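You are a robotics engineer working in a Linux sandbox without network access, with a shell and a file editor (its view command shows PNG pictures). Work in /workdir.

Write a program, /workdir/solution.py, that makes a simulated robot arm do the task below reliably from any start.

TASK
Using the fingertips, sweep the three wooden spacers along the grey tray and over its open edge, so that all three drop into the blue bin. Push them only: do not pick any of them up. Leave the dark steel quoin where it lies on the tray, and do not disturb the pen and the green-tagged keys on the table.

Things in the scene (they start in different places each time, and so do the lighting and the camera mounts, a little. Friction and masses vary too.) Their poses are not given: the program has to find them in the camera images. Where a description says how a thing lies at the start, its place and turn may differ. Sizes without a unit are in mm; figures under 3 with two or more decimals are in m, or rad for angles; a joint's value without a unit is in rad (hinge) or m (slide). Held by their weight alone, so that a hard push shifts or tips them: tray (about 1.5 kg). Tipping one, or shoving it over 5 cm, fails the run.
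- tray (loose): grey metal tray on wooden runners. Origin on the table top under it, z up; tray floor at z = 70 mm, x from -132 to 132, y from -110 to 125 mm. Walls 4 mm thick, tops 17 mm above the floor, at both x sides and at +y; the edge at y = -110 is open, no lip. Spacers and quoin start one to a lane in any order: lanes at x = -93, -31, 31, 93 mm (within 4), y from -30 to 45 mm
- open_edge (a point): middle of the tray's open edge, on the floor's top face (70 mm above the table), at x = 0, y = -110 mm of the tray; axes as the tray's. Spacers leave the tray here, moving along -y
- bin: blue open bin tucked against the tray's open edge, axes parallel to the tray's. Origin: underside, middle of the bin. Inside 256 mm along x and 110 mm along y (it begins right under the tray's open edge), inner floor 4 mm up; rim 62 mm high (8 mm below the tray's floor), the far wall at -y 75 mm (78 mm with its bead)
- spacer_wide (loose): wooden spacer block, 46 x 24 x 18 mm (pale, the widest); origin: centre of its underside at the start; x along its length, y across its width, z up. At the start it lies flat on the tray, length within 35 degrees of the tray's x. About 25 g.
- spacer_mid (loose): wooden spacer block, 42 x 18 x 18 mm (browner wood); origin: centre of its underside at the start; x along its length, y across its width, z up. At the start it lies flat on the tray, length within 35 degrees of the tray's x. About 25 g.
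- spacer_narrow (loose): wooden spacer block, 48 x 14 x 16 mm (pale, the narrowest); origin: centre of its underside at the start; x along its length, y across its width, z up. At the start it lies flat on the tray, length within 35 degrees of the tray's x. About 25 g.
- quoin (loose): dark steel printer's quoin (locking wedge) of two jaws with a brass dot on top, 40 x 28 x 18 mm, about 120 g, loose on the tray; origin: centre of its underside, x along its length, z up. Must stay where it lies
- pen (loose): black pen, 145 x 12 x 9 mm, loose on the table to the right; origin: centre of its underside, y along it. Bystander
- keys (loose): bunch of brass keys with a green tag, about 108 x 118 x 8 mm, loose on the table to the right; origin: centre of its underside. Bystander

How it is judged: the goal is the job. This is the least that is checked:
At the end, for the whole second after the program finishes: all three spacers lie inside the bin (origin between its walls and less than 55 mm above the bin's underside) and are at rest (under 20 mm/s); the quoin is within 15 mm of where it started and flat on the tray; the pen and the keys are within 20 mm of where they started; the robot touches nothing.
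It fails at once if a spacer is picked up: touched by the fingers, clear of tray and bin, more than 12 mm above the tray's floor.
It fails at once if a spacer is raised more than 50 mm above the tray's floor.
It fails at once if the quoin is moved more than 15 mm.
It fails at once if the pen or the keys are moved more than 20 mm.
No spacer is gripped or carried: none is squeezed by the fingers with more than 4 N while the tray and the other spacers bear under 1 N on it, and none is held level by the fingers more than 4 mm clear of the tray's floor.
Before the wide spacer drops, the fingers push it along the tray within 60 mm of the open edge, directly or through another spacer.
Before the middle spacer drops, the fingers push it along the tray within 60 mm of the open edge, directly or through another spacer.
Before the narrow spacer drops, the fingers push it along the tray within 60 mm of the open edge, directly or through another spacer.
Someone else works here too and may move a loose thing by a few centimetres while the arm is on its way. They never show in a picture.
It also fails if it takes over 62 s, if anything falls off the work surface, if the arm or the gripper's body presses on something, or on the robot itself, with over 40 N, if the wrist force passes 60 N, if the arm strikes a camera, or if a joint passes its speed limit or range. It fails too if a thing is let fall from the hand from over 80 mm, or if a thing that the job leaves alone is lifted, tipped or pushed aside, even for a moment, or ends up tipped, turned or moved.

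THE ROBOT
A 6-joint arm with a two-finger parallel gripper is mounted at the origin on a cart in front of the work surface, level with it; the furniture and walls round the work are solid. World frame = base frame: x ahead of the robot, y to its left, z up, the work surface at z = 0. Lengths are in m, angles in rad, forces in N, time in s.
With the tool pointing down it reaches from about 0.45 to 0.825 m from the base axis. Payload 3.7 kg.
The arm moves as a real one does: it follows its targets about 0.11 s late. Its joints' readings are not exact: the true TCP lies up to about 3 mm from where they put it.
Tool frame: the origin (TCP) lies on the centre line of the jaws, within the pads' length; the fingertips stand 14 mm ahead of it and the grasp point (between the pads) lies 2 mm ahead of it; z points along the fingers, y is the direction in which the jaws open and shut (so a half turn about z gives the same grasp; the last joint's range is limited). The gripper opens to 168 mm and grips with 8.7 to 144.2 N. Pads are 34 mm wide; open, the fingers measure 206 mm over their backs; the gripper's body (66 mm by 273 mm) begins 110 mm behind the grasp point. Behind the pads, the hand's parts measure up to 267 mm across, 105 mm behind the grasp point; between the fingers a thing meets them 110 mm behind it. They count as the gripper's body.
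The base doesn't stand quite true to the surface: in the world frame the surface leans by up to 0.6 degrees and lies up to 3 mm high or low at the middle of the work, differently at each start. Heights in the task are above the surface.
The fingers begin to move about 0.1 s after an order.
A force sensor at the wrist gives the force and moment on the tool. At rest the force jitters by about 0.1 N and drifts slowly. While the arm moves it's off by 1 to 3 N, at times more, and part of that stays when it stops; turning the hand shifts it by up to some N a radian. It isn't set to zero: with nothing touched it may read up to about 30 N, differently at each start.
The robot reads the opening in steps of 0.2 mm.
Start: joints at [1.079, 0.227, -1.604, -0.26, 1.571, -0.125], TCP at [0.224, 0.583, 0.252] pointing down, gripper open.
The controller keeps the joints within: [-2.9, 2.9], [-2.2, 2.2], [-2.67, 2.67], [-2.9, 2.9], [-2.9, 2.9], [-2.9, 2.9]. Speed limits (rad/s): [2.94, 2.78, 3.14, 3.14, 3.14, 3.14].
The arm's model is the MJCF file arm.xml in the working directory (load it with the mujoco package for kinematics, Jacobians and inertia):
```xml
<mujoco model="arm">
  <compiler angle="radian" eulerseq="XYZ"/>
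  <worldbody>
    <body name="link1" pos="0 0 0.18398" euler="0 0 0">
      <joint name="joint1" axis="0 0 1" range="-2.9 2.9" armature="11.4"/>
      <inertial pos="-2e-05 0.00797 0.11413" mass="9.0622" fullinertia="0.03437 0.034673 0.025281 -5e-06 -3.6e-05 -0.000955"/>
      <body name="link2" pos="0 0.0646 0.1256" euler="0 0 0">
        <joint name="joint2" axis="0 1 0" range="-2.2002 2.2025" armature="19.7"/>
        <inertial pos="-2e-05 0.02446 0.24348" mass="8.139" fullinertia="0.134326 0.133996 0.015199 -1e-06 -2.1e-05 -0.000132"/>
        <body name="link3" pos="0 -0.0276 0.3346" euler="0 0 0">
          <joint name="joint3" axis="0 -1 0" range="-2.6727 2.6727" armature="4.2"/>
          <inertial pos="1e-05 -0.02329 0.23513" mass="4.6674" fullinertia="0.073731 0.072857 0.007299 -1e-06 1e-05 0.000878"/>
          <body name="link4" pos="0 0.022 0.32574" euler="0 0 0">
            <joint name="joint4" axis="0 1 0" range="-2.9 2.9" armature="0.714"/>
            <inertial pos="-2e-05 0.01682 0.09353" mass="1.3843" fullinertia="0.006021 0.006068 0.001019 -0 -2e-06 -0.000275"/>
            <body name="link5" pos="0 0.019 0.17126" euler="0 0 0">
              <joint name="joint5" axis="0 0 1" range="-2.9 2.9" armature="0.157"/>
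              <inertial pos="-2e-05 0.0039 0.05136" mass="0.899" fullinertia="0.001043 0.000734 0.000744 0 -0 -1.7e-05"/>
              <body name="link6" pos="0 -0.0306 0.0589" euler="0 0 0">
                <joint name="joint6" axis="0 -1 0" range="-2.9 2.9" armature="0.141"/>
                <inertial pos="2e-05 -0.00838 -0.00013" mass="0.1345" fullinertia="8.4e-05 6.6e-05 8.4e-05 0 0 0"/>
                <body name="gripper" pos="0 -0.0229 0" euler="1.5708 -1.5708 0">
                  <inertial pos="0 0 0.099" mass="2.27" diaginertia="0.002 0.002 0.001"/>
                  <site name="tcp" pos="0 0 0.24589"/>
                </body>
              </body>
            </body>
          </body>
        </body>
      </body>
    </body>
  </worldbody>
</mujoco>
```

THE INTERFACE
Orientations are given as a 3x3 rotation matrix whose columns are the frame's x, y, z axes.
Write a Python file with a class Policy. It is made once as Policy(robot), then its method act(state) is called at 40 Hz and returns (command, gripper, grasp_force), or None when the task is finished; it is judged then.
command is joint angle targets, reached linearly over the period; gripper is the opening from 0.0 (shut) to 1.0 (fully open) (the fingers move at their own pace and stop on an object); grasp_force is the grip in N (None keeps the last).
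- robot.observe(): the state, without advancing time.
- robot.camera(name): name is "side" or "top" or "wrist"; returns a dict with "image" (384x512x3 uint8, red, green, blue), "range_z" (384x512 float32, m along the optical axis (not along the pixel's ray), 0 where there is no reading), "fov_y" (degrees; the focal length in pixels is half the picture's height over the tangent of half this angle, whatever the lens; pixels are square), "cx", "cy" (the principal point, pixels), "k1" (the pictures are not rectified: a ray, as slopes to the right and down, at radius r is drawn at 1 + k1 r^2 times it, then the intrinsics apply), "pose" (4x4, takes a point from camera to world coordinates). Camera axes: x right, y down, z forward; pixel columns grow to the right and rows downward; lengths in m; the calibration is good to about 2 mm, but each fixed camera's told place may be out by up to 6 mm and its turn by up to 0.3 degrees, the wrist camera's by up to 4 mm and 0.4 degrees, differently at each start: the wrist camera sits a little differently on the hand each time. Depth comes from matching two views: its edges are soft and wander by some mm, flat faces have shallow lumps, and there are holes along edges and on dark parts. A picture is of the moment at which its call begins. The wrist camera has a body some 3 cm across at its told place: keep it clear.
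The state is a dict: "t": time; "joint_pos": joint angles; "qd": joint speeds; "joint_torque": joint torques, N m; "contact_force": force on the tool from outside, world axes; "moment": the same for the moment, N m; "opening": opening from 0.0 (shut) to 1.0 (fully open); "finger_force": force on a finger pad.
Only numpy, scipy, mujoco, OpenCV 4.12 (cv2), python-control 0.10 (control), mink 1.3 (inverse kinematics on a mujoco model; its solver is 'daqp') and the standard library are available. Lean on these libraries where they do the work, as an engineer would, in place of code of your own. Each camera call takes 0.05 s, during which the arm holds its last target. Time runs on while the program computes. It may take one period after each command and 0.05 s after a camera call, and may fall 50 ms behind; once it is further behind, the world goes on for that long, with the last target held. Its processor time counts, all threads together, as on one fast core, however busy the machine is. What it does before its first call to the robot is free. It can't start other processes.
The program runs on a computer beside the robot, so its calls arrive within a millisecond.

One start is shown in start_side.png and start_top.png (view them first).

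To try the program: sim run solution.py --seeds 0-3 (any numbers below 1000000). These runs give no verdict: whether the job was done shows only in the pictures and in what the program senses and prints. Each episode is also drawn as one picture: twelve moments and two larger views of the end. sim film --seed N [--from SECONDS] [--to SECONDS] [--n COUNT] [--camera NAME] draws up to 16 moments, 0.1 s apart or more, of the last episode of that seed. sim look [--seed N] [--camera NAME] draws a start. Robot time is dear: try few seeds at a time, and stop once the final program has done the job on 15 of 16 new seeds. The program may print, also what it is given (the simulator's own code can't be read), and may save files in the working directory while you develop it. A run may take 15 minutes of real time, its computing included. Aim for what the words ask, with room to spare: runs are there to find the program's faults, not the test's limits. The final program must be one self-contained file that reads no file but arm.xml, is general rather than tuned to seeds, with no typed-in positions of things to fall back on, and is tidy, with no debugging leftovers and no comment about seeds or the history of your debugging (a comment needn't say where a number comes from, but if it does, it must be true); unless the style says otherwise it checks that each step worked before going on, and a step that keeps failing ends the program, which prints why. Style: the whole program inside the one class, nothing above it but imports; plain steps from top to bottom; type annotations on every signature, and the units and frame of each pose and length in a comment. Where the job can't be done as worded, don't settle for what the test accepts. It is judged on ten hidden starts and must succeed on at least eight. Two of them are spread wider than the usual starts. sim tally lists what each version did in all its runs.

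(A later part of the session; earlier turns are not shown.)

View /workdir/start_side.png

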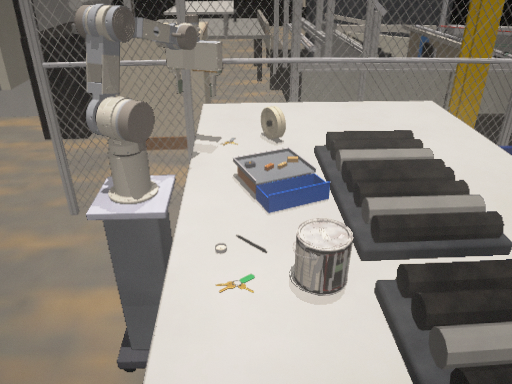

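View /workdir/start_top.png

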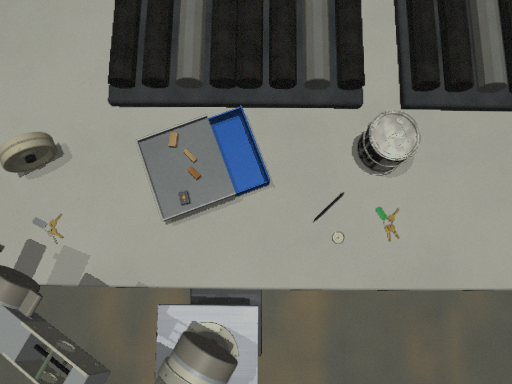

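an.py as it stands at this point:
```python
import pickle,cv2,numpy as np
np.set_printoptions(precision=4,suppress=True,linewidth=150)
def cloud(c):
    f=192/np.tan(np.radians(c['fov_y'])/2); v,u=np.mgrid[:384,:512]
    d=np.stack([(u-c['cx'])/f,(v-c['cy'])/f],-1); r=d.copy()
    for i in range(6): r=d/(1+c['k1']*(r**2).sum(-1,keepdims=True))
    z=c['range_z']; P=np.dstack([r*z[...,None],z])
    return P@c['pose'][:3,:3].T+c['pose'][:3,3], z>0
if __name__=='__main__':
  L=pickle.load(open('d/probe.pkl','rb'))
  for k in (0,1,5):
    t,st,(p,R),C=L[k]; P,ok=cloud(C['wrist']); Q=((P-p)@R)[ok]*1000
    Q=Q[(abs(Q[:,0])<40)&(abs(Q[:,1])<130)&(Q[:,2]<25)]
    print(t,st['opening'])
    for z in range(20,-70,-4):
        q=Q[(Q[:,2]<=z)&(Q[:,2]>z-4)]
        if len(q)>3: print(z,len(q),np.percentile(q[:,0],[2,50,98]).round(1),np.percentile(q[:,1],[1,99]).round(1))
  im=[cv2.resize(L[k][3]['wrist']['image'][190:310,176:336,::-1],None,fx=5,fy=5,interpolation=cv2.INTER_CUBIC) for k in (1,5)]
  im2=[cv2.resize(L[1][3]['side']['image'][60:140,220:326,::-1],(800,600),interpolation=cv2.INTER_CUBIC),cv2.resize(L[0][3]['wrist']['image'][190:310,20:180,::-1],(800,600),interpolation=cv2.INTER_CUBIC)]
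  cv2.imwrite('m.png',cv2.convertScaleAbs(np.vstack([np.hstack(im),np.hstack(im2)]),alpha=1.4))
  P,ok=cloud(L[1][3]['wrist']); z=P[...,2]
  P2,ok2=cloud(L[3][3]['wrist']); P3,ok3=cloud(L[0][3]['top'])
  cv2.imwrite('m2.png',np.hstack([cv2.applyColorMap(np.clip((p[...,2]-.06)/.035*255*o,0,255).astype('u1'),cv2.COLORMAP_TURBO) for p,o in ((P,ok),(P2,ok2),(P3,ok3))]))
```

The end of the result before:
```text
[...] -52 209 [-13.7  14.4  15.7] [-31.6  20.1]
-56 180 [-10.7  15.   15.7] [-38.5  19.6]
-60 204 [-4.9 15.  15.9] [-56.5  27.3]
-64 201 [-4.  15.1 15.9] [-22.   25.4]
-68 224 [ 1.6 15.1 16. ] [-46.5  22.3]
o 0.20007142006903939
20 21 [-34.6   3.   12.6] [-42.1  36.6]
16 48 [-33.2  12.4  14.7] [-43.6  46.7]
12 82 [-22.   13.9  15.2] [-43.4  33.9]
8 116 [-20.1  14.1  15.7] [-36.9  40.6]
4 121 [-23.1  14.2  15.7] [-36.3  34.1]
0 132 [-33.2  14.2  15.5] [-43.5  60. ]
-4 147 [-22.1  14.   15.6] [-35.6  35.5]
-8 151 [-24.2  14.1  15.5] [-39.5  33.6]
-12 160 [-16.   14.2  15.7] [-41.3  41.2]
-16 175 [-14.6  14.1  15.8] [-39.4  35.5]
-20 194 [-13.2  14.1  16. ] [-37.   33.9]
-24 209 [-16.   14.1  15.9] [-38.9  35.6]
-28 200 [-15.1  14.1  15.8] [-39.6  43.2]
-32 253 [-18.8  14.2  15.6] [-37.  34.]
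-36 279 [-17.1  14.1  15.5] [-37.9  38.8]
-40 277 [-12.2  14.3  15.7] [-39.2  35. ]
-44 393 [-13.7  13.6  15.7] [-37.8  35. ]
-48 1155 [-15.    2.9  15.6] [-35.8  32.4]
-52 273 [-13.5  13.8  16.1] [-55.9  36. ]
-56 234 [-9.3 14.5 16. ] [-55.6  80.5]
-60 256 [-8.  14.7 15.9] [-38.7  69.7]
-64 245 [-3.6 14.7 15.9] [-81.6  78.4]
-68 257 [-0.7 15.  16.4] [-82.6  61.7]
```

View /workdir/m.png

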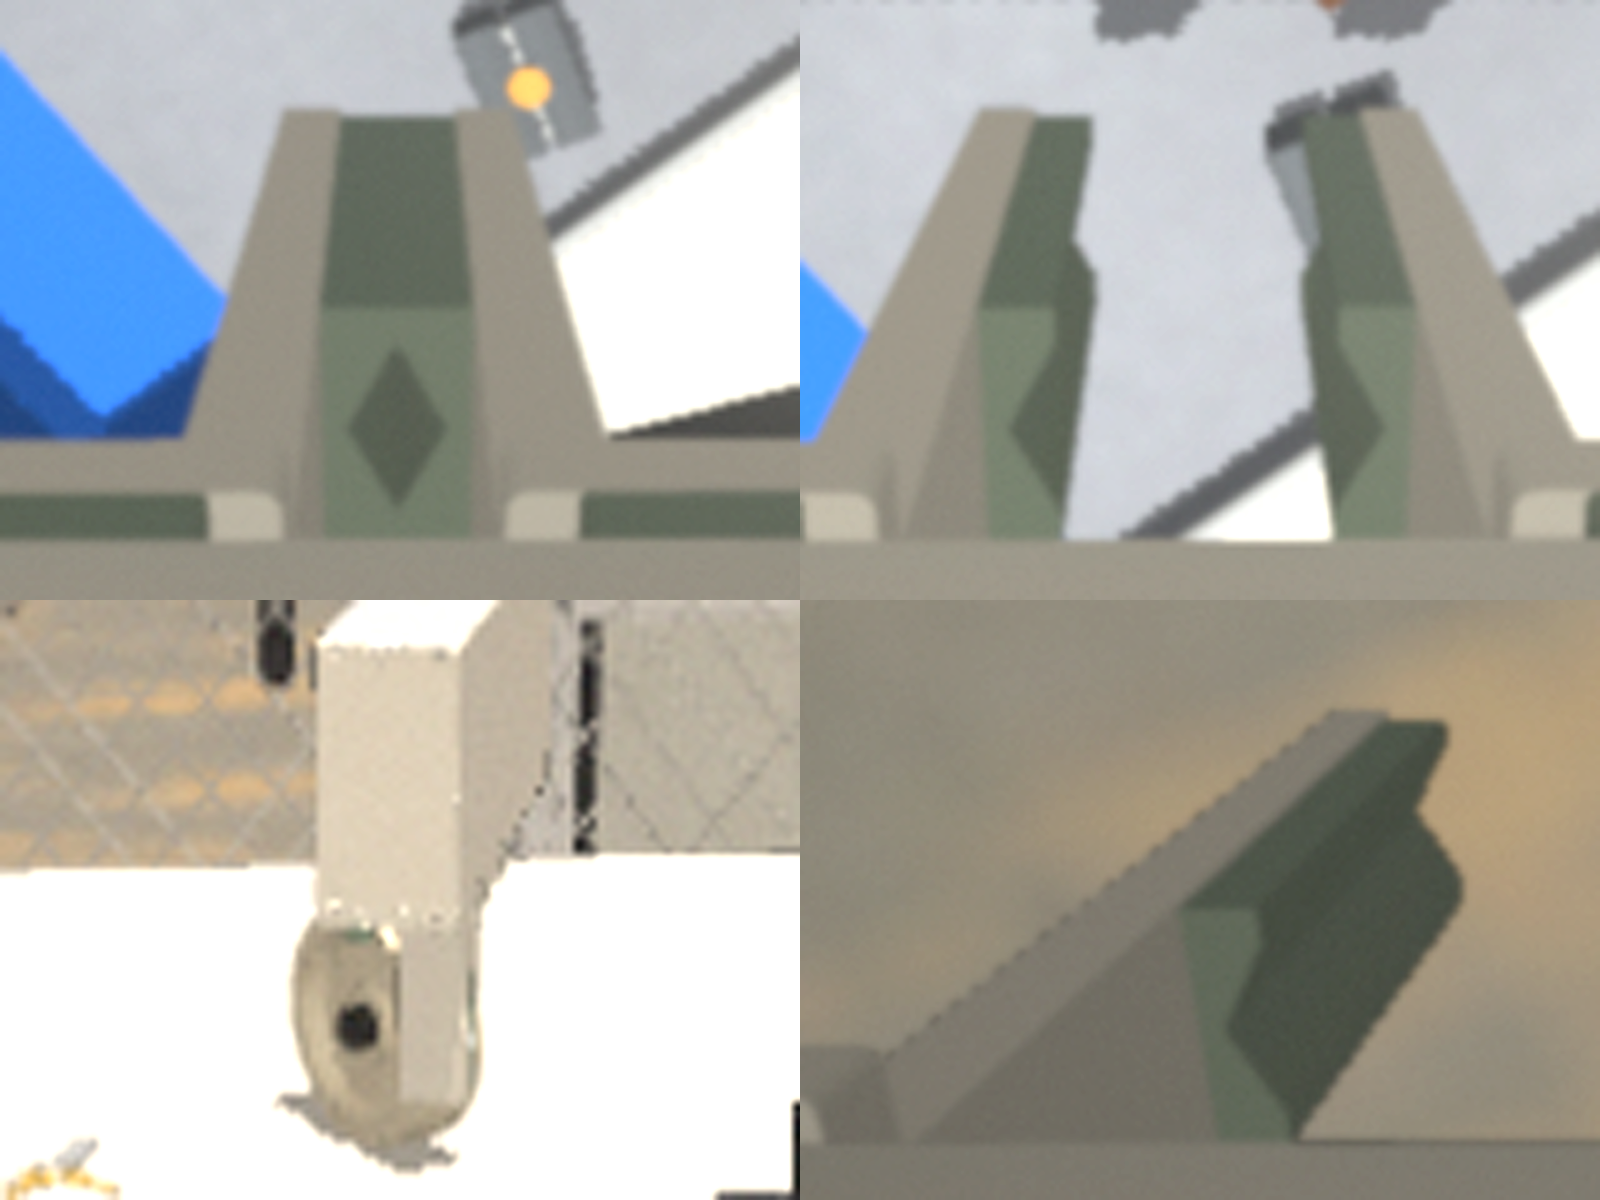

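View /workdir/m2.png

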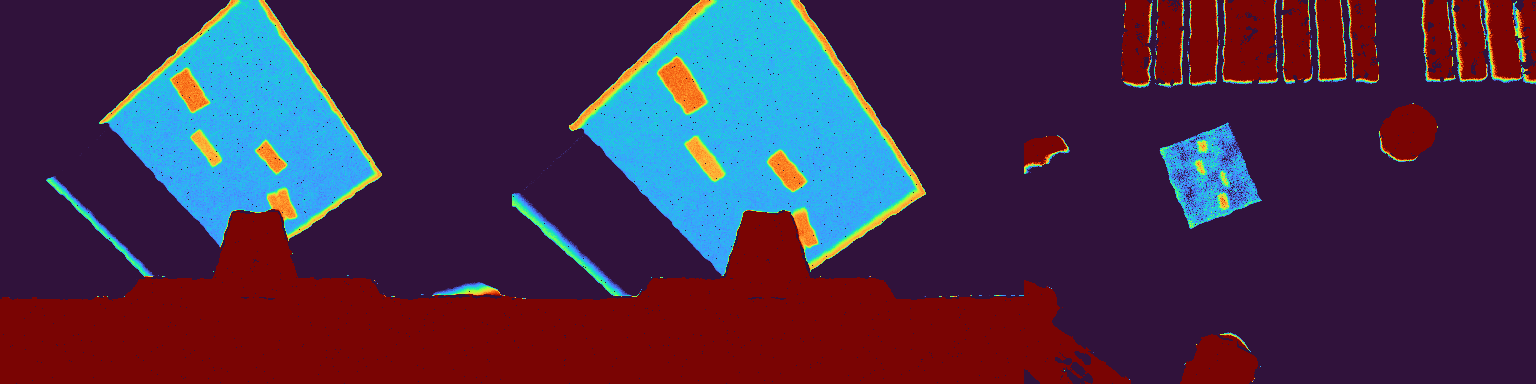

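```bash
cd /workdir; cat > solution.py <<'E'
from collections.abc import Generator
from typing import Any

import cv2
import mink
import mujoco
import numpy as np
from scipy.spatial.transform import Rotation


class Policy:
    """Sweeps the spacers off the tray, one at a time, with the flat side of the shut fingers.

    The side used is the one facing the wrist camera (tool +x), so the spacer stays in view.

    Lengths are in m, angles in rad, times in s and forces in N throughout.
    World frame: the robot's base. Tool frame: at the TCP, z along the fingers.
    Tray frame: the tray's axes, but with z = 0 on the top face of its floor.
    A "box" is a footprint in the tray frame: (x, y, yaw, half length, half width).
    A "heading" is a direction in the tray frame, counterclockwise from -y (towards the bin).
    """

    # Tray and bin (m, tray frame).
    FLOOR_HEIGHT = 0.070  # above the table
    SIDE_X = 0.132
    BACK_Y = 0.125
    EDGE_Y = -0.110
    WALL = 0.004
    BIN_HALF_X = 0.128
    BIN_LENGTH = 0.110
    QUOIN_HALF = (0.020, 0.014)
    SPACER_COUNT = 3

    # Shut fingers (m, tool frame).
    TIP_Z = 0.014
    PUSHER_HALF = (0.019, 0.017)  # across the pushing face, and along the push
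    SEEN_FACE_X = 0.0150  # the finger face as the wrist camera should see it
    SEEN_PAD_TOP_Z = -0.0495  # the upper end of the pads, likewise

    # Fingertip heights and places (m, tray frame).
    PUSH_Z = 0.006
    HOVER_Z = 0.035
    SURVEY_POINT = (0.0, 0.075, 0.200)
    BIN_VIEW_POINT = (0.0, -0.070, 0.120)

    # Strokes (m, tray frame).
    LANDING_GAP = 0.006  # between the fingers and the spacer on the way down
    OVERRUN = 0.008  # of the pushing face beyond the open edge
    STAGE = 0.040  # longest travel between two looks
    MIN_ROOM = 0.004  # least clearance for which a stroke is begun
    AMPLE_ROOM = 0.016  # more clearance than this is not sought

    PERIOD = 0.025  # s
    FORCE_LIMIT = 10.0  # N of change at the wrist that stops a move on the tray
    LAST_STROKE_TIME = 52.0  # s, after which no stroke is begun
    MAX_TRIES = 4

    def __init__(self, robot: Any) -> None:
        self.robot = robot
        model = mujoco.MjModel.from_xml_path("arm.xml")
        self.arm = mink.Configuration(model)
        self.task = mink.FrameTask("tcp", "site", position_cost=1.0, orientation_cost=0.5)
        self.limits = [mink.ConfigurationLimit(model)]
        self.state: dict[str, Any] = {}
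        self.target = np.zeros(6)  # joint angles last commanded (rad)
        self.tray = np.eye(4)  # pose of the tray frame in the world (m)
        self.camera_shift = np.zeros(3)  # correction to the wrist camera's place (m, tool frame)
        self.hand_pixels = np.zeros((384, 512), bool)  # the hand in the wrist picture
        self.rays: dict[str, np.ndarray] = {}
        self.steps = self.run()

    def act(self, state: dict[str, Any]) -> tuple[np.ndarray, float, float] | None:
        self.state = state
        try:
            next(self.steps)
        except StopIteration:
            return None
        return self.target.copy(), 0.0, 20.0

    # ---------------------------------------------------------------- the job

    def run(self) -> Generator[None, None, None]:
        self.target = np.array(self.state["joint_pos"])
        try:
            yield from self.retry(self.find_bin)
            yield from self.swing_to(self.tool_pose(np.array(self.SURVEY_POINT), 0.0))
            yield from self.retry(self.calibrate_camera)
            yield from self.clear_tray()
            yield from self.move_to(np.array(self.BIN_VIEW_POINT), 0.0)
            yield from self.retry(self.check_bin)
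            print("Done: the tray is clear and all three spacers are in the bin.")
        except RuntimeError as error:
            print(f"Stopped: {error}.")

    def retry(self, step: Any) -> Generator[None, None, Any]:
        """Calls a looking step until it succeeds; its last error is passed on."""
        for _ in range(self.MAX_TRIES - 1):
            try:
                return step()
            except RuntimeError:
                yield from self.wait(0.2)
        return step()

    def clear_tray(self) -> Generator[None, None, None]:
        """Surveys, plans and pushes until no spacer is left on the tray."""
        left, tries, outcome = self.SPACER_COUNT, 0, "no stroke was made"
        while True:
            yield from self.move_to(np.array(self.SURVEY_POINT), 0.0)
            spacers, quoin = yield from self.retry(self.survey)
            if not spacers:
                return
            if len(spacers) < left:
                left, tries = len(spacers), 0
            if tries > self.MAX_TRIES:
                raise RuntimeError(f"{tries} strokes in a row dropped no spacer (last: {outcome})")
            if self.state["t"] > self.LAST_STROKE_TIME:
                raise RuntimeError(f"out of time with {len(spacers)} spacer(s) on the tray")
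            stroke = self.plan(spacers, quoin)
            outcome = yield from self.push(stroke, spacers, quoin)
            print(f"{self.state['t']:.1f} s: {outcome}")
            tries += 1

    def push(self, stroke: dict[str, Any], spacers: list[np.ndarray],
             quoin: np.ndarray) -> Generator[None, None, str]:
        """Makes one stroke, ends with the fingers above the tray, and says how it went."""
        heading = stroke["heading"]
        forward = self.direction(heading)
        point = stroke["start"]  # middle of the fingertips (m, tray frame x, y)

        # Hover over the landing place and make sure that nothing has been moved meanwhile.
        yield from self.move_to(np.append(point, self.HOVER_Z), heading)
        view = self.look()
        if self.has_strays(view["raised"], view, spacers + [quoin]):
            return "something was moved, looking again"

        # Land behind the spacer, then push in stages with a look after each.
        trouble = ""
        if not (yield from self.move_to(np.append(point, self.PUSH_Z), heading, 0.05, True)):
            trouble = "the fingers met something on the way down"
        stages = int(np.ceil(stroke["length"] / self.STAGE))
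        for stage in range(stages):
            to_go = stroke["length"] * (1 - stage / stages)  # m
            trouble = trouble or self.check_push(point, heading, to_go, spacers, quoin)
            if trouble:
                break
            point = point + forward * stroke["length"] / stages
            if not (yield from self.move_to(np.append(point, self.PUSH_Z), heading, 0.09, True)):
                trouble = "the push met resistance"

        # Let go of the spacer before rising, so that the fingers do not drag it upwards.
        point = self.fingertips()[0][:2] - 0.003 * forward
        yield from self.move_to(np.append(point, self.PUSH_Z + 0.001), heading, 0.05)
        yield from self.move_to(np.append(point, self.HOVER_Z), heading)
        return trouble or "stroke completed"

    def check_push(self, point: np.ndarray, heading: float, to_go: float,
                   spacers: list[np.ndarray], quoin: np.ndarray) -> str:
        """Says why the push must not go on for to_go (m) from point (m, tray frame), if so."""
        forward, left = self.direction(heading), self.direction(heading + np.pi / 2)
        face = point + forward * self.PUSHER_HALF[1]
        if face[1] < self.EDGE_Y + 0.030:  # the spacer may already be tipping over the edge
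            return ""
        view = self.look()
        if self.has_strays(view["raised"] & ~view["near_wood"], view, [quoin]):
            return "the quoin is not where it was"
        seen = self.find_spacers(view)
        seen.sort(key=lambda box: np.linalg.norm(box[:2] - face - 0.012 * forward))
        if not seen or np.linalg.norm(seen[0][:2] - face) > 0.040:
            return "the spacer is not in front of the fingers"
        offset = float((point - seen[0][:2]) @ left)
        path = self.forecast(seen[0], np.array([heading]), np.array([offset]))
        ahead = path["travel"] <= to_go
        if abs(path["slip"][0]) > 0.016:
            return "the spacer is slipping off the fingers"
        if self.gap(path["spacer"][0, ahead], quoin)[1:].min(initial=1.0) < 0.0:
            return "the spacer is heading for the quoin"
        for other in seen[1:]:
            shoved = min(np.linalg.norm(other[:2] - box[:2]) for box in spacers) > 0.008
            if shoved and self.gap(other, quoin) < self.AMPLE_ROOM and other[1] > quoin[1]:
                return "another spacer is being shoved towards the quoin"
        return ""

    # ---------------------------------------------------------------- planning

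    def plan(self, spacers: list[np.ndarray], quoin: np.ndarray) -> dict[str, Any]:
        """The roomiest stroke into the bin, or failing that a short one that opens the way."""
        cases = [(box, spacers[:i] + spacers[i + 1:]) for i, box in enumerate(spacers)]
        strokes = [self.direct_stroke(box, others, quoin, 3) for box, others in cases]
        if max(stroke["room"] for stroke in strokes) < self.MIN_ROOM:
            strokes += [self.opening_stroke(box, others, quoin) for box, others in cases]
        strokes = [stroke for stroke in strokes if stroke["room"] >= self.MIN_ROOM / 2]
        if not strokes:
            raise RuntimeError("no spacer can be pushed without striking the quoin or a wall")
        return max(strokes, key=lambda stroke: stroke["score"])

    def direct_stroke(self, spacer: np.ndarray, others: list[np.ndarray], quoin: np.ndarray,
                      degrees_apart: int) -> dict[str, Any]:
        """The best straight stroke that takes this spacer (a box) over the open edge."""
        path = self.candidates(spacer, others, quoin, np.arange(-45, 46, degrees_apart))
        face_y = path["start"][:, 1] - self.PUSHER_HALF[1] * np.cos(path["heading"])
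        length = (face_y - self.EDGE_Y + self.OVERRUN) / np.cos(path["heading"])  # m
        room = np.where(path["travel"] <= length[:, None], path["room"], np.inf).min(axis=1)
        score = room - path["cost"]
        best = int(np.argmax(score))
        return {"start": path["start"][best], "heading": path["heading"][best],
                "length": length[best], "room": room[best], "score": score[best]}

    def opening_stroke(self, spacer: np.ndarray, others: list[np.ndarray],
                       quoin: np.ndarray) -> dict[str, Any]:
        """The best short stroke after which this spacer (a box) has a straight way out."""
        path = self.candidates(spacer, others, quoin, np.arange(-110, 111, 5))
        room_so_far = np.minimum.accumulate(path["room"], axis=1)
        best = {"room": -np.inf, "score": -np.inf}
        for length in (0.025, 0.045, 0.070):  # m
            step = int(np.searchsorted(path["travel"], length))
            rooms = room_so_far[:, step]
            # Try the best sideways offset of each heading.
            for heading in np.unique(path["heading"][rooms >= self.MIN_ROOM / 2]):
                i = int(np.argmax(np.where(path["heading"] == heading, rooms, -np.inf)))
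                then = self.direct_stroke(path["spacer"][i, step], others, quoin, 9)
                room = min(rooms[i], then["room"])
                score = room + 0.2 * (rooms[i] + then["score"] - path["cost"][i] - self.AMPLE_ROOM)
                if score > best["score"]:
                    best = {"start": path["start"][i], "heading": heading, "length": length,
                            "room": room, "score": score}
        return best

    def candidates(self, spacer: np.ndarray, others: list[np.ndarray], quoin: np.ndarray,
                   degrees: np.ndarray) -> dict[str, np.ndarray]:
        """Forecasts of pushes at these headings, with the room (m) at each step and a cost (m)."""
        headings, offsets = np.meshgrid(np.radians(degrees), np.linspace(-0.012, 0.012, 7))
        path = self.forecast(spacer, headings.ravel(), offsets.ravel())
        fingers, moved = path["fingers"], path["spacer"]

        # The fingers keep clear of everything. The spacer may start tight but must not close in.
        room = np.minimum(self.gap(fingers, quoin), self.wall_gap(fingers))
        for gaps, allowance in ((self.gap(moved, quoin), 0.0), (self.wall_gap(moved), 0.004)):
            relief = np.maximum(self.MIN_ROOM + 0.001 - gaps[:, :1] - allowance, 0.0)
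            room = np.minimum(room, gaps + allowance + relief * np.exp(-path["travel"] / 0.05))
        over_bin = self.BIN_HALF_X - np.abs(moved[..., 0]) - self.extent(moved, 0.0)
        room = np.where(moved[..., 1] < self.EDGE_Y + 0.01, np.minimum(room, over_bin + 0.004), room)

        # The fingers never land on another spacer; brushing one later is only a last resort.
        for other in others:
            room[:, 0] = np.minimum(room[:, 0], self.gap(fingers[:, 0], other))
            passing = np.minimum(self.gap(fingers, other), self.gap(moved, other))
            room = np.minimum(room, np.maximum(passing + 0.004, self.MIN_ROOM * 0.75))

        # The last joint's angle is the bearing of the tool from the base less the tool's yaw.
        place = path["start"] @ self.tray[:2, :2].T + self.tray[:2, 3]  # m, world
        yaw = np.arctan2(self.tray[1, 0], self.tray[0, 0]) + path["heading"] - np.pi / 2
        last_joint = np.arctan2(place[:, 1], place[:, 0]) - yaw
        usable = (np.abs(last_joint) < 2.8) & (np.abs(path["slip"]) < 0.010) & path["sure"]
        path["room"] = np.where(usable[:, None], np.minimum(room, self.AMPLE_ROOM), -1.0)
        path["cost"] = (0.25 * np.abs(path["slip"]) + 0.003 * np.abs(path["turn"])
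                        + 0.004 * np.abs(path["heading"]) + 0.003 * path["end_on"])
        return path

    def forecast(self, spacer: np.ndarray, headings: np.ndarray,
                 offsets: np.ndarray) -> dict[str, np.ndarray]:
        """Boxes of the fingers and the spacer along straight pushes, [push, step of travel].

        The fingers start behind the spacer, offsets (m) to the left of its centre. The corner
        they meet first sticks to them, and the spacer swings about it until it lies flush.
        """
        travel = np.arange(0.0, 0.32, 0.005)  # m
        forward, left = self.direction(headings), self.direction(headings + np.pi / 2)
        skew = (spacer[2] - headings + np.pi / 2) % np.pi - np.pi / 2  # of its length to the face
        side = np.where(skew >= 0, 1.0, -1.0)
        # The rear corner from the spacer's centre (m), to the left of the push and behind.
        corner_left = side * spacer[3] * np.cos(skew) - spacer[4] * np.sin(skew)
        corner_back = spacer[3] * np.abs(np.sin(skew)) + spacer[4] * np.cos(skew)
        end_on = corner_left * side < 0
        turn = np.where(end_on, side * np.pi / 2, 0.0) - skew

        swing = 0.004 + 0.05 * np.abs(turn)  # travel (m) that the turn takes
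        pushed = np.maximum(travel - self.LANDING_GAP, 0.0)
        turned = turn[:, None] * np.minimum(pushed / swing[:, None], 1.0)
        cos, sin = np.cos(turned), np.sin(turned)
        now_left = corner_left[:, None] * cos - corner_back[:, None] * sin
        now_back = corner_left[:, None] * sin + corner_back[:, None] * cos
        sideways = corner_left[:, None] - now_left
        onwards = pushed + now_back - corner_back[:, None]

        behind = corner_back + self.LANDING_GAP + self.PUSHER_HALF[1]
        start = spacer[:2] - forward * behind[:, None] + left * offsets[:, None]
        fingers, moved = np.empty((2, len(headings), len(travel), 5))
        fingers[..., :2] = start[:, None] + forward[:, None] * travel[:, None]
        fingers[..., 2] = headings[:, None]
        fingers[..., 3:] = self.PUSHER_HALF
        moved[..., :2] = (spacer[:2] + forward[:, None] * onwards[..., None]
                          + left[:, None] * sideways[..., None])
        moved[..., 2] = spacer[2] + turned
        moved[..., 3:] = spacer[3:]
        return {"heading": headings, "start": start, "travel": travel, "fingers": fingers,
                "spacer": moved, "turn": turn, "end_on": end_on, "slip": sideways[:, -1] - offsets,
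                "sure": np.abs(corner_left) > 0.004}

    @staticmethod
    def direction(heading: float | np.ndarray) -> np.ndarray:
        """Unit vector (tray frame x, y) of a heading."""
        return np.stack([np.sin(heading), -np.cos(heading)], axis=-1)

    @staticmethod
    def extent(box: np.ndarray, angle: float | np.ndarray) -> np.ndarray:
        """Half size (m) of boxes along the axis at this angle from the tray's x."""
        skew = box[..., 2] - angle
        return box[..., 3] * np.abs(np.cos(skew)) + box[..., 4] * np.abs(np.sin(skew))

    def gap(self, a: np.ndarray, b: np.ndarray) -> np.ndarray:
        """Widest gap (m) between boxes along any of their axes; negative where they overlap."""
        dx, dy = a[..., 0] - b[..., 0], a[..., 1] - b[..., 1]
        widest = -np.inf
        for one, other in ((a, b), (b, a)):
            for angle, half in ((one[..., 2], one[..., 3]), (one[..., 2] + np.pi / 2, one[..., 4])):
                apart = np.abs(dx * np.cos(angle) + dy * np.sin(angle))
                widest = np.maximum(widest, apart - half - self.extent(other, angle))
        return widest

    def wall_gap(self, box: np.ndarray) -> np.ndarray:
        """Distance (m) from boxes to the nearest wall of the tray."""
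        return np.minimum(self.SIDE_X - np.abs(box[..., 0]) - self.extent(box, 0.0),
                          self.BACK_Y - box[..., 1] - self.extent(box, np.pi / 2))

    # ---------------------------------------------------------------- seeing

    def find_bin(self) -> None:
        """Places the tray roughly, from the blue bin in the top camera."""
        image, points, valid = self.capture("top")  # points: m, world
        reach = np.linalg.norm(points[..., :2], axis=-1)
        blue = self.is_blue(image) & valid & (reach < 1.0) & (np.abs(points[..., 2] - 0.04) < 0.06)
        blobs = self.blobs(blue, 5)
        if not blobs:
            raise RuntimeError("the top camera shows no blue bin")
        x, y, yaw, half_length, half_width = self.fit_box(points[blobs[0]][:, :2])
        if not (0.11 < half_length < 0.16 and 0.04 < half_width < 0.08):
            raise RuntimeError("the blue thing in the top camera is not the size of the bin")

        # The tray lies on that long side of the bin where there is a surface at its height.
        level = points[valid & (np.abs(points[..., 2] - self.FLOOR_HEIGHT) < 0.015)][:, :2]
        support = []
        for angle in (yaw, yaw + np.pi):
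            centre = [x, y] + self.direction(angle) * (self.EDGE_Y - self.BIN_LENGTH / 2)
            support.append((np.sum(np.linalg.norm(level - centre, axis=1) < 0.1), angle, centre))
        _, angle, centre = max(support, key=lambda entry: entry[0])
        self.tray = self.pose(np.append(centre, self.FLOOR_HEIGHT), Rotation.from_euler("z", angle))

    def calibrate_camera(self) -> None:
        """Corrects the wrist camera's told place by where it sees the shut fingers."""
        if self.state["opening"] > 0.02:
            raise RuntimeError("the fingers did not shut")
        _, points, valid = self.capture("wrist")
        points = self.transform(np.linalg.inv(self.tcp(self.state["joint_pos"])), points)
        x, y, z = points.transpose(2, 0, 1)  # m, tool frame
        hand = valid & (z < self.TIP_Z + 0.03)
        face = hand & (np.abs(x - self.SEEN_FACE_X) < 0.007) & (np.abs(y) < 0.03)
        face &= (z > -0.035) & (z < 0.005)
        if face.sum() < 300:
            raise RuntimeError("the wrist camera does not show the fingers")
        face_x, face_y = np.median(x[face]), np.median(y[face])
        top = hand & (np.abs(x - face_x + 0.006) < 0.002) & (np.abs(y - face_y) < 0.007)
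        top &= np.abs(z - self.SEEN_PAD_TOP_Z) < 0.01
        if top.sum() < 20:
            raise RuntimeError("the wrist camera does not show the pads")
        self.camera_shift = np.array([self.SEEN_FACE_X - face_x, -face_y,
                                      self.SEEN_PAD_TOP_Z - np.median(z[top])])
        self.hand_pixels = self.grow(hand, 11)

    def survey(self) -> tuple[list[np.ndarray], np.ndarray]:
        """Places the tray exactly and returns the boxes of the spacers on it and of the quoin."""
        shot = self.capture("wrist")
        self.fit_tray(*shot)
        view = self.interpret(*shot)
        spacers = self.find_spacers(view)
        if len(spacers) > self.SPACER_COUNT:
            raise RuntimeError("there seem to be more than three spacers")
        blobs = self.blobs(view["raised"] & ~view["near_wood"], 3)
        if not blobs or view["area"][blobs[0]].sum() < 500e-6:
            raise RuntimeError("the quoin cannot be seen")
        quoin = self.fit_box(view["points"][blobs[0]][:, :2])
        quoin[3:] = np.maximum(quoin[3:], self.QUOIN_HALF)
        if self.has_strays(view["raised"], view, spacers + [quoin]):
            raise RuntimeError("there is something unknown on the tray")
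        return spacers, quoin

    def fit_tray(self, image: np.ndarray, points: np.ndarray, valid: np.ndarray) -> None:
        """Fits the tray frame to the floor and the wall tops among the points (m, world)."""
        local = self.transform(np.linalg.inv(self.tray), points)
        near = valid & ~self.hand_pixels & ~self.is_blue(image)
        near &= (np.abs(local[..., 0]) < 0.19) & (np.abs(local[..., 1]) < 0.18)
        blobs = self.blobs(near & (np.abs(local[..., 2] - 0.008) < 0.022), 3)
        if not blobs or blobs[0].sum() < 10000:
            raise RuntimeError("the wrist camera does not show the tray")
        cloud = local[blobs[0]]
        design = np.column_stack([cloud[:, :2], np.ones(len(cloud))])
        height = cloud[:, 2] - np.median(cloud[:, 2])  # m above the floor
        for band in (0.006, 0.003, 0.002):  # m
            floor = np.abs(height) < band
            plane = np.linalg.lstsq(design[floor][::5], cloud[floor, 2][::5], rcond=None)[0]
            height = cloud[:, 2] - design @ plane

        x, y, yaw, half_x, half_y = self.fit_box(cloud[height > 0.011, :2])
        if (abs(half_x - self.SIDE_X - self.WALL) > 0.006
                or abs(2 * half_y - (self.BACK_Y + self.WALL - self.EDGE_Y)) > 0.012):
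            raise RuntimeError("the tray's walls are not all in view")
        yaw = (yaw + np.pi / 2) % np.pi - np.pi / 2
        origin = [x, y] + self.direction(yaw) * (self.BACK_Y + self.WALL + self.EDGE_Y) / 2
        lean = Rotation.from_rotvec([plane[1], -plane[0], 0.0])
        self.tray = self.tray @ self.pose(np.append(origin, plane @ np.append(origin, 1.0)),
                                          lean * Rotation.from_euler("z", yaw))

    def find_spacers(self, view: dict[str, np.ndarray]) -> list[np.ndarray]:
        """Boxes of the spacers on the tray's floor."""
        x, y, z = view["points"].transpose(2, 0, 1)  # m, tray frame
        tops = view["wood"] & (z > 0.010) & (z < 0.030)
        tops &= (np.abs(x) < self.SIDE_X + 0.002) & (y > self.EDGE_Y - 0.03) & (y < self.BACK_Y)
        return [box for blob in self.blobs(tops, 2) if view["area"][blob].sum() > 250e-6
                for box in self.split(view["points"][blob][:, :2])]

    def split(self, points: np.ndarray) -> list[np.ndarray]:
        """Boxes for a patch of wood (m, tray frame x, y), cut up if it is too big for one spacer."""
        box = self.fit_box(points)
        if box[3] < 0.029 and box[4] < 0.0155:
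            return [box]
        cuts = []
        for heading in np.radians(np.arange(0, 180, 10)):
            along = points @ self.direction(heading)
            for level in np.quantile(along, np.linspace(0.25, 0.75, 11)):
                parts = [points[along <= level], points[along > level]]
                cuts.append((sum(np.prod(self.fit_box(part)[3:]) for part in parts), parts))
        parts = min(cuts, key=lambda cut: cut[0])[1]
        return self.split(parts[0]) + self.split(parts[1])

    def has_strays(self, mask: np.ndarray, view: dict[str, np.ndarray],
                   boxes: list[np.ndarray]) -> bool:
        """Whether a sizeable part of the masked points lies outside all of the boxes."""
        specks = np.pad(view["points"][mask][:, :2], ((0, 0), (0, 3)))  # boxes of no size
        outside = np.all([self.gap(specks, box) > 0.004 for box in boxes], axis=0)
        return bool(view["area"][mask][outside].sum() > 50e-6)  # m^2

    def check_bin(self) -> None:
        """Counts the spacers in the bin."""
        view = self.look()
        x, y, z = view["points"].transpose(2, 0, 1)  # m, tray frame
        inside = view["wood"] & (z < -0.010) & (np.abs(x) < self.BIN_HALF_X + 0.004)
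        inside &= (y < self.EDGE_Y + 0.004) & (y > self.EDGE_Y - self.BIN_LENGTH - 0.004)
        count = sum(len(self.split(view["points"][blob][:, :2]))
                    for blob in self.blobs(inside, 2) if view["area"][blob].sum() > 150e-6)
        if count < self.SPACER_COUNT:
            raise RuntimeError(f"the tray is clear but only {count} spacer(s) show in the bin")

    def look(self) -> dict[str, np.ndarray]:
        return self.interpret(*self.capture("wrist"))

    def interpret(self, image: np.ndarray, points: np.ndarray,
                  valid: np.ndarray) -> dict[str, np.ndarray]:
        """Per wrist pixel: its point (m, tray frame), its area (m^2) and what it shows."""
        camera_z = (np.linalg.inv(self.tray) @ self.camera_pose)[2, 3]
        points = self.transform(np.linalg.inv(self.tray), points)
        x, y, z = points.transpose(2, 0, 1)
        inside = valid & ~self.hand_pixels & (np.abs(x) < self.SIDE_X - 0.006)
        inside &= (y > self.EDGE_Y) & (y < self.BACK_Y - 0.006)
        floor = inside & (np.abs(z) < 0.004)
        if floor.sum() < 500:
            raise RuntimeError("the tray's floor is not where it was")
        # Wood is much redder than the grey floor, in light or shade.
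        red, _, blue = (image / np.median(image[floor], axis=0)).transpose(2, 0, 1)
        wood = valid & (red - blue > 0.3 * red + 0.02)
        area = ((camera_z - z) * (self.rays["wrist"][0, 1, 0] - self.rays["wrist"][0, 0, 0])) ** 2
        near_wood = np.zeros_like(wood)
        for blob in self.blobs(wood & (z > -0.005) & (z < 0.030), 2):
            if area[blob].sum() > 150e-6:  # larger than the quoin's brass dot
                near_wood |= blob
        return {"points": points, "area": area, "wood": wood, "near_wood": self.grow(near_wood, 9),
                "raised": inside & (z > 0.011) & (z < 0.030)}

    def capture(self, name: str) -> tuple[np.ndarray, np.ndarray, np.ndarray]:
        """A picture, the point (m, world) of each pixel, and where there is a depth reading."""
        shot = self.robot.camera(name)
        depth = shot["range_z"]
        if name not in self.rays:
            focal = depth.shape[0] / 2 / np.tan(np.radians(shot["fov_y"]) / 2)
            matrix = np.array([[focal, 0, shot["cx"]], [0, focal, shot["cy"]], [0, 0, 1]])
            pixels = np.indices(depth.shape, np.float32)[::-1].reshape(2, -1).T
            slopes = cv2.undistortPoints(pixels[:, None], matrix, np.array([shot["k1"], 0, 0, 0]))
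            self.rays[name] = np.dstack([slopes.reshape(*depth.shape, 2), np.ones_like(depth)])
        depth = np.where(depth > 0, depth, cv2.medianBlur(depth, 5))  # fills pinholes
        self.camera_pose = np.array(shot["pose"])
        if name == "wrist":
            self.camera_pose[:3, 3] += self.tcp(self.target)[:3, :3] @ self.camera_shift
        points = self.transform(self.camera_pose, self.rays[name] * depth[..., None])
        return shot["image"], points, depth > 0

    @staticmethod
    def is_blue(image: np.ndarray) -> np.ndarray:
        hsv = cv2.cvtColor(image, cv2.COLOR_RGB2HSV)
        return cv2.inRange(hsv, (95, 110, 20), (130, 255, 255)) > 0

    @staticmethod
    def grow(mask: np.ndarray, size: int) -> np.ndarray:
        return cv2.dilate(mask.astype(np.uint8), np.ones((size, size), np.uint8)) > 0

    @staticmethod
    def blobs(mask: np.ndarray, thinnest: int) -> list[np.ndarray]:
        """Masks of the connected patches at least so many pixels thick, largest first."""
        kernel = np.ones((thinnest, thinnest), np.uint8)
        opened = cv2.morphologyEx(mask.astype(np.uint8), cv2.MORPH_OPEN, kernel)
        _, labels, stats, _ = cv2.connectedComponentsWithStats(opened, connectivity=4)
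        sizes = stats[1:, cv2.CC_STAT_AREA]
        return [labels == i + 1 for i in np.argsort(-sizes) if sizes[i] >= 30]

    @staticmethod
    def fit_box(points: np.ndarray) -> np.ndarray:
        """The smallest box round points (m, x and y), in their frame."""
        (x, y), (a, b), degrees = cv2.minAreaRect(points.astype(np.float32))
        yaw = np.radians(degrees if a >= b else degrees + 90)
        return np.array([x, y, yaw, max(a, b) / 2, min(a, b) / 2])

    @staticmethod
    def transform(pose: np.ndarray, points: np.ndarray) -> np.ndarray:
        return cv2.transform(points, pose[:3])

    # ---------------------------------------------------------------- moving

    def swing_to(self, goal: np.ndarray) -> Generator[None, None, None]:
        """Moves the TCP to a pose (m, world) along a straight line in joint space."""
        start = self.target
        # The hand's turn is settled first, so that the solver goes the way the last joint allows.
        guess = start.copy()
        guess[0] = np.arctan2(goal[1, 3], goal[0, 3])
        guess[5] = (guess[0] - np.arctan2(goal[1, 0], goal[0, 0]) + np.pi) % (2 * np.pi) - np.pi
        end = self.solve(goal, np.clip(guess, -2.8, 2.8))
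        for share in self.ease(max(np.abs(end - start).max() / 1.4, 1.0)):
            self.target = start + share * (end - start)
            yield
        yield from self.settle()

    def move_to(self, point: np.ndarray, heading: float, speed: float = 0.35,
                guarded: bool = False) -> Generator[None, None, bool]:
        """Moves the fingertips straight to a point (m, tray frame) at a peak speed (m/s).

        A guarded move stops where it is and returns False if the wrist force changes much.
        """
        start, start_heading = self.fingertips()
        rest_force = np.array(self.state["contact_force"])
        steady_time = max(np.linalg.norm(point - start) / speed, abs(heading - start_heading) / 1.2)
        for share in self.ease(steady_time):
            if guarded and np.linalg.norm(self.state["contact_force"] - rest_force) > self.FORCE_LIMIT:
                self.target = np.array(self.state["joint_pos"])
                return False
            goal = self.tool_pose(start + share * (point - start),
                                  start_heading + share * (heading - start_heading))
            self.target = self.solve(goal, self.target)
            yield
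        yield from self.settle()
        return True

    def settle(self) -> Generator[None, None, None]:
        """Waits until the arm has caught up with its target."""
        yield from self.wait(0.15)
        for _ in range(40):
            if np.abs(self.state["joint_pos"] - self.target).max() < 0.001:
                return
            yield
        raise RuntimeError("the arm does not reach its target")

    def wait(self, duration: float) -> Generator[None, None, None]:
        for _ in range(round(duration / self.PERIOD)):
            yield

    def ease(self, steady_time: float) -> np.ndarray:
        """Shares of the way, per period, of a smooth move that takes steady_time at peak speed."""
        count = max(int(np.ceil(steady_time * np.pi / 2 / self.PERIOD)), 8)
        return (1 - np.cos(np.pi * np.arange(1, count + 1) / count)) / 2

    def solve(self, goal: np.ndarray, guess: np.ndarray) -> np.ndarray:
        """Joint angles (rad) near the guess that put the TCP at a pose (m, world)."""
        self.arm.update(guess)
        self.task.set_target(mink.SE3.from_matrix(goal))
        for _ in range(60):
            if np.linalg.norm(self.task.compute_error(self.arm)) < 5e-5:
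                return self.arm.q.copy()
            step = mink.solve_ik(self.arm, [self.task], 1.0, "daqp", 1e-6, limits=self.limits)
            self.arm.integrate_inplace(step / max(1.0, np.abs(step).max() / 0.3), 1.0)
        raise RuntimeError("a place over the tray is out of the arm's reach")

    def tcp(self, joints: np.ndarray) -> np.ndarray:
        """Pose (m, world) of the TCP at these joint angles (rad)."""
        self.arm.update(np.asarray(joints))
        return self.arm.get_transform_frame_to_world("tcp", "site").as_matrix()

    def tool_pose(self, point: np.ndarray, heading: float) -> np.ndarray:
        """TCP pose (m, world) with the fingertips at a point (m, tray frame), facing a heading."""
        down = Rotation.from_euler("xz", [np.pi, heading - np.pi / 2])
        return self.tray @ self.pose(point + [0.0, 0.0, self.TIP_Z], down)

    def fingertips(self) -> tuple[np.ndarray, float]:
        """The commanded point (m, tray frame) and heading of the fingertips."""
        tool = np.linalg.inv(self.tray) @ self.tcp(self.target)
        return tool[:3, 3] + self.TIP_Z * tool[:3, 2], float(np.arctan2(tool[0, 0], -tool[1, 0]))

    @staticmethod
    def pose(position: np.ndarray, rotation: Rotation) -> np.ndarray:
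        """The 4x4 pose with this position (m) and rotation, in the frame they are given in."""
        matrix = np.eye(4)
        matrix[:3, :3], matrix[:3, 3] = rotation.as_matrix(), position
        return matrix
E
cat > dbg_tail.py <<'E'

import pickle, time, os
np.set_printoptions(precision=1,suppress=True,linewidth=170)
_P=Policy
def _f(b): return np.r_[b[:2]*1e3,(np.degrees(b[2])+90)%180-90,b[3:]*2e3]
class _R:
    def __init__(s,r,p): s.r=r; s.p=p
    def camera(s,n):
        c=s.r.camera(n); s.p.log.append((n,c,s.p.state,s.p.target.copy(),s.p.tray.copy())); return c
class Policy(_P):
    def __init__(s,r):
        s.log=[]; s.fl=[]; super().__init__(_R(r,s))
    def act(s,st):
        s.fl.append((st['t'],*st['contact_force']))
        o=super().act(st)
        if o is None:
            n='d/run_%d.pkl'%len(os.listdir('d')); print(n)
            pickle.dump((s.log,s.fl),open(n,'wb'))
        return o
    def calibrate_camera(s):
        super().calibrate_camera(); print('shift',s.camera_shift*1e3)
    def survey(s):
        try: sp,q=super().survey()
        except RuntimeError as e: print('survey err',e); raise
        print('t %.1f tray'%s.state['t'],s.tray[:3,3]*1e3,np.degrees(np.arctan2(s.tray[1,0],s.tray[0,0])).round(1),'Q',_f(q),'S',*[_f(b) for b in sp]); return sp,q
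    def plan(s,sp,q):
        k=super().plan(sp,q); print('  plan',k['start']*1e3,'hd %.0f len %.0f room %.1f'%(np.degrees(k['heading']),k['length']*1e3,k['room']*1e3)); return k
    def forecast(s,b,h,o):
        p=super().forecast(b,h,o)
        if len(h)==1: print('    ',_f(b),'off %.1f slip %.1f'%(o[0]*1e3,p['slip'][0]*1e3),'gap %.1f'%((p['start'][0]-s.fingertips()[0][:2])@s.direction(h[0])*1e3+6))
        return p
E
cat > mk.sh <<'E'
cat solution.py dbg_tail.py > dbg.py
E
sh mk.sh; cat > off.py <<'E'
import pickle,numpy as np,time
from solution import Policy
np.set_printoptions(precision=4,suppress=True,linewidth=170)
L=pickle.load(open('d/probe.pkl','rb'))
class R:
    k=0
    def camera(s,n): return L[s.k][3][n]
r=R(); p=Policy(r); p.state=L[0][1]; p.find_bin(); print(p.tray)
print(p.solve(p.tool_pose(np.array(p.SURVEY_POINT),0.),np.array([0,.2,-1.6,-.26,1.57,1.2])))
r.k=1; p.state=L[1][1]; p.target=p.state['joint_pos']; p.calibrate_camera(); print(p.camera_shift)
shot=p.capture('wrist')
try: p.fit_tray(*shot)
except RuntimeError as e: print(e)
print(p.tray)
t=time.time(); v=p.look(); sp=p.find_spacers(v); print(sp,time.time()-t)
q=p.fit_box(v['points'][p.blobs(v['raised']&~v['near_wood'],3)[0]][:,:2]); print(q)
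t=time.time(); print(p.plan(sp,q),time.time()-t)
t=time.time(); print(p.opening_stroke(sp[0],sp[1:],q),time.time()-t)
f=p.forecast(np.array([0,0,.6,.023,.012]),np.array([0.]),np.array([0.])); print(f['spacer'][0,:10],f['fingers'][0,:10], p.gap(f['spacer'],f['fingers'])[0,:10])
E
python off.py
```

```text
[[ 0.9287 -0.3709  0.      0.5566]
 [ 0.3709  0.9287  0.      0.0413]
 [ 0.      0.      1.      0.07  ]
 [ 0.      0.      0.      1.    ]]
[ 0.0619 -0.0468 -1.8041 -0.1866  1.5708  1.2527]
[ 0.0005  0.0016 -0.0003]
[[ 0.929  -0.3699  0.0064  0.5583]
 [ 0.3699  0.9291 -0.0013  0.041 ]
 [-0.0054  0.0036  1.      0.0684]
 [ 0.      0.      0.      1.    ]]
[array([-0.094 , -0.    ,  3.0291,  0.0226,  0.0124]), array([0.0313, 0.028 , 0.0528, 0.0225, 0.0087]), array([-0.0295, -0.0295,  3.0562,  0.0235,  0.0076])] 0.039021968841552734
[ 0.0906 -0.0011  2.8733  0.022   0.0138]
{'start': array([-0.0279,  0.0018]), 'heading': np.float64(-0.05235987755982989), 'length': np.float64(0.10295584647315324), 'room': np.float64(0.016), 'score': np.float64(0.015625919443448016)} 0.03176546096801758
{'start': array([-0.094 ,  0.0378]), 'heading': np.float64(0.0), 'length': 0.025, 'room': np.float64(0.016), 'score': np.float64(0.0190555987553222)} 0.14545464515686035
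[[ 0.      0.      0.6     0.023   0.012 ]
 [ 0.      0.      0.6     0.023   0.012 ]
 [-0.0016 -0.0031  0.5294  0.023   0.012 ]
 [-0.0035 -0.0068  0.4412  0.023   0.012 ]
 [-0.0052 -0.0103  0.3529  0.023   0.012 ]
 [-0.0069 -0.0137  0.2647  0.023   0.012 ]
 [-0.0083 -0.017   0.1765  0.023   0.012 ]
 [-0.0096 -0.0201  0.0882  0.023   0.012 ]
 [-0.0108 -0.0231 -0.      0.023   0.012 ]
 [-0.0108 -0.0281 -0.      0.023   0.012 ]] [[0.     0.0459 0.     0.019  0.017 ]
 [0.     0.0409 0.     0.019  0.017 ]
 [0.     0.0359 0.     0.019  0.017 ]
 [0.     0.0309 0.     0.019  0.017 ]
 [0.     0.0259 0.     0.019  0.017 ]
 [0.     0.0209 0.     0.019  0.017 ]
 [0.     0.0159 0.     0.019  0.017 ]
 [0.     0.0109 0.     0.019  0.017 ]
 [0.     0.0059 0.     0.019  0.017 ]
 [0.     0.0009 0.     0.019  0.017 ]] [ 0.006  0.001  0.     0.    -0.    -0.     0.     0.    -0.     0.   ]
```

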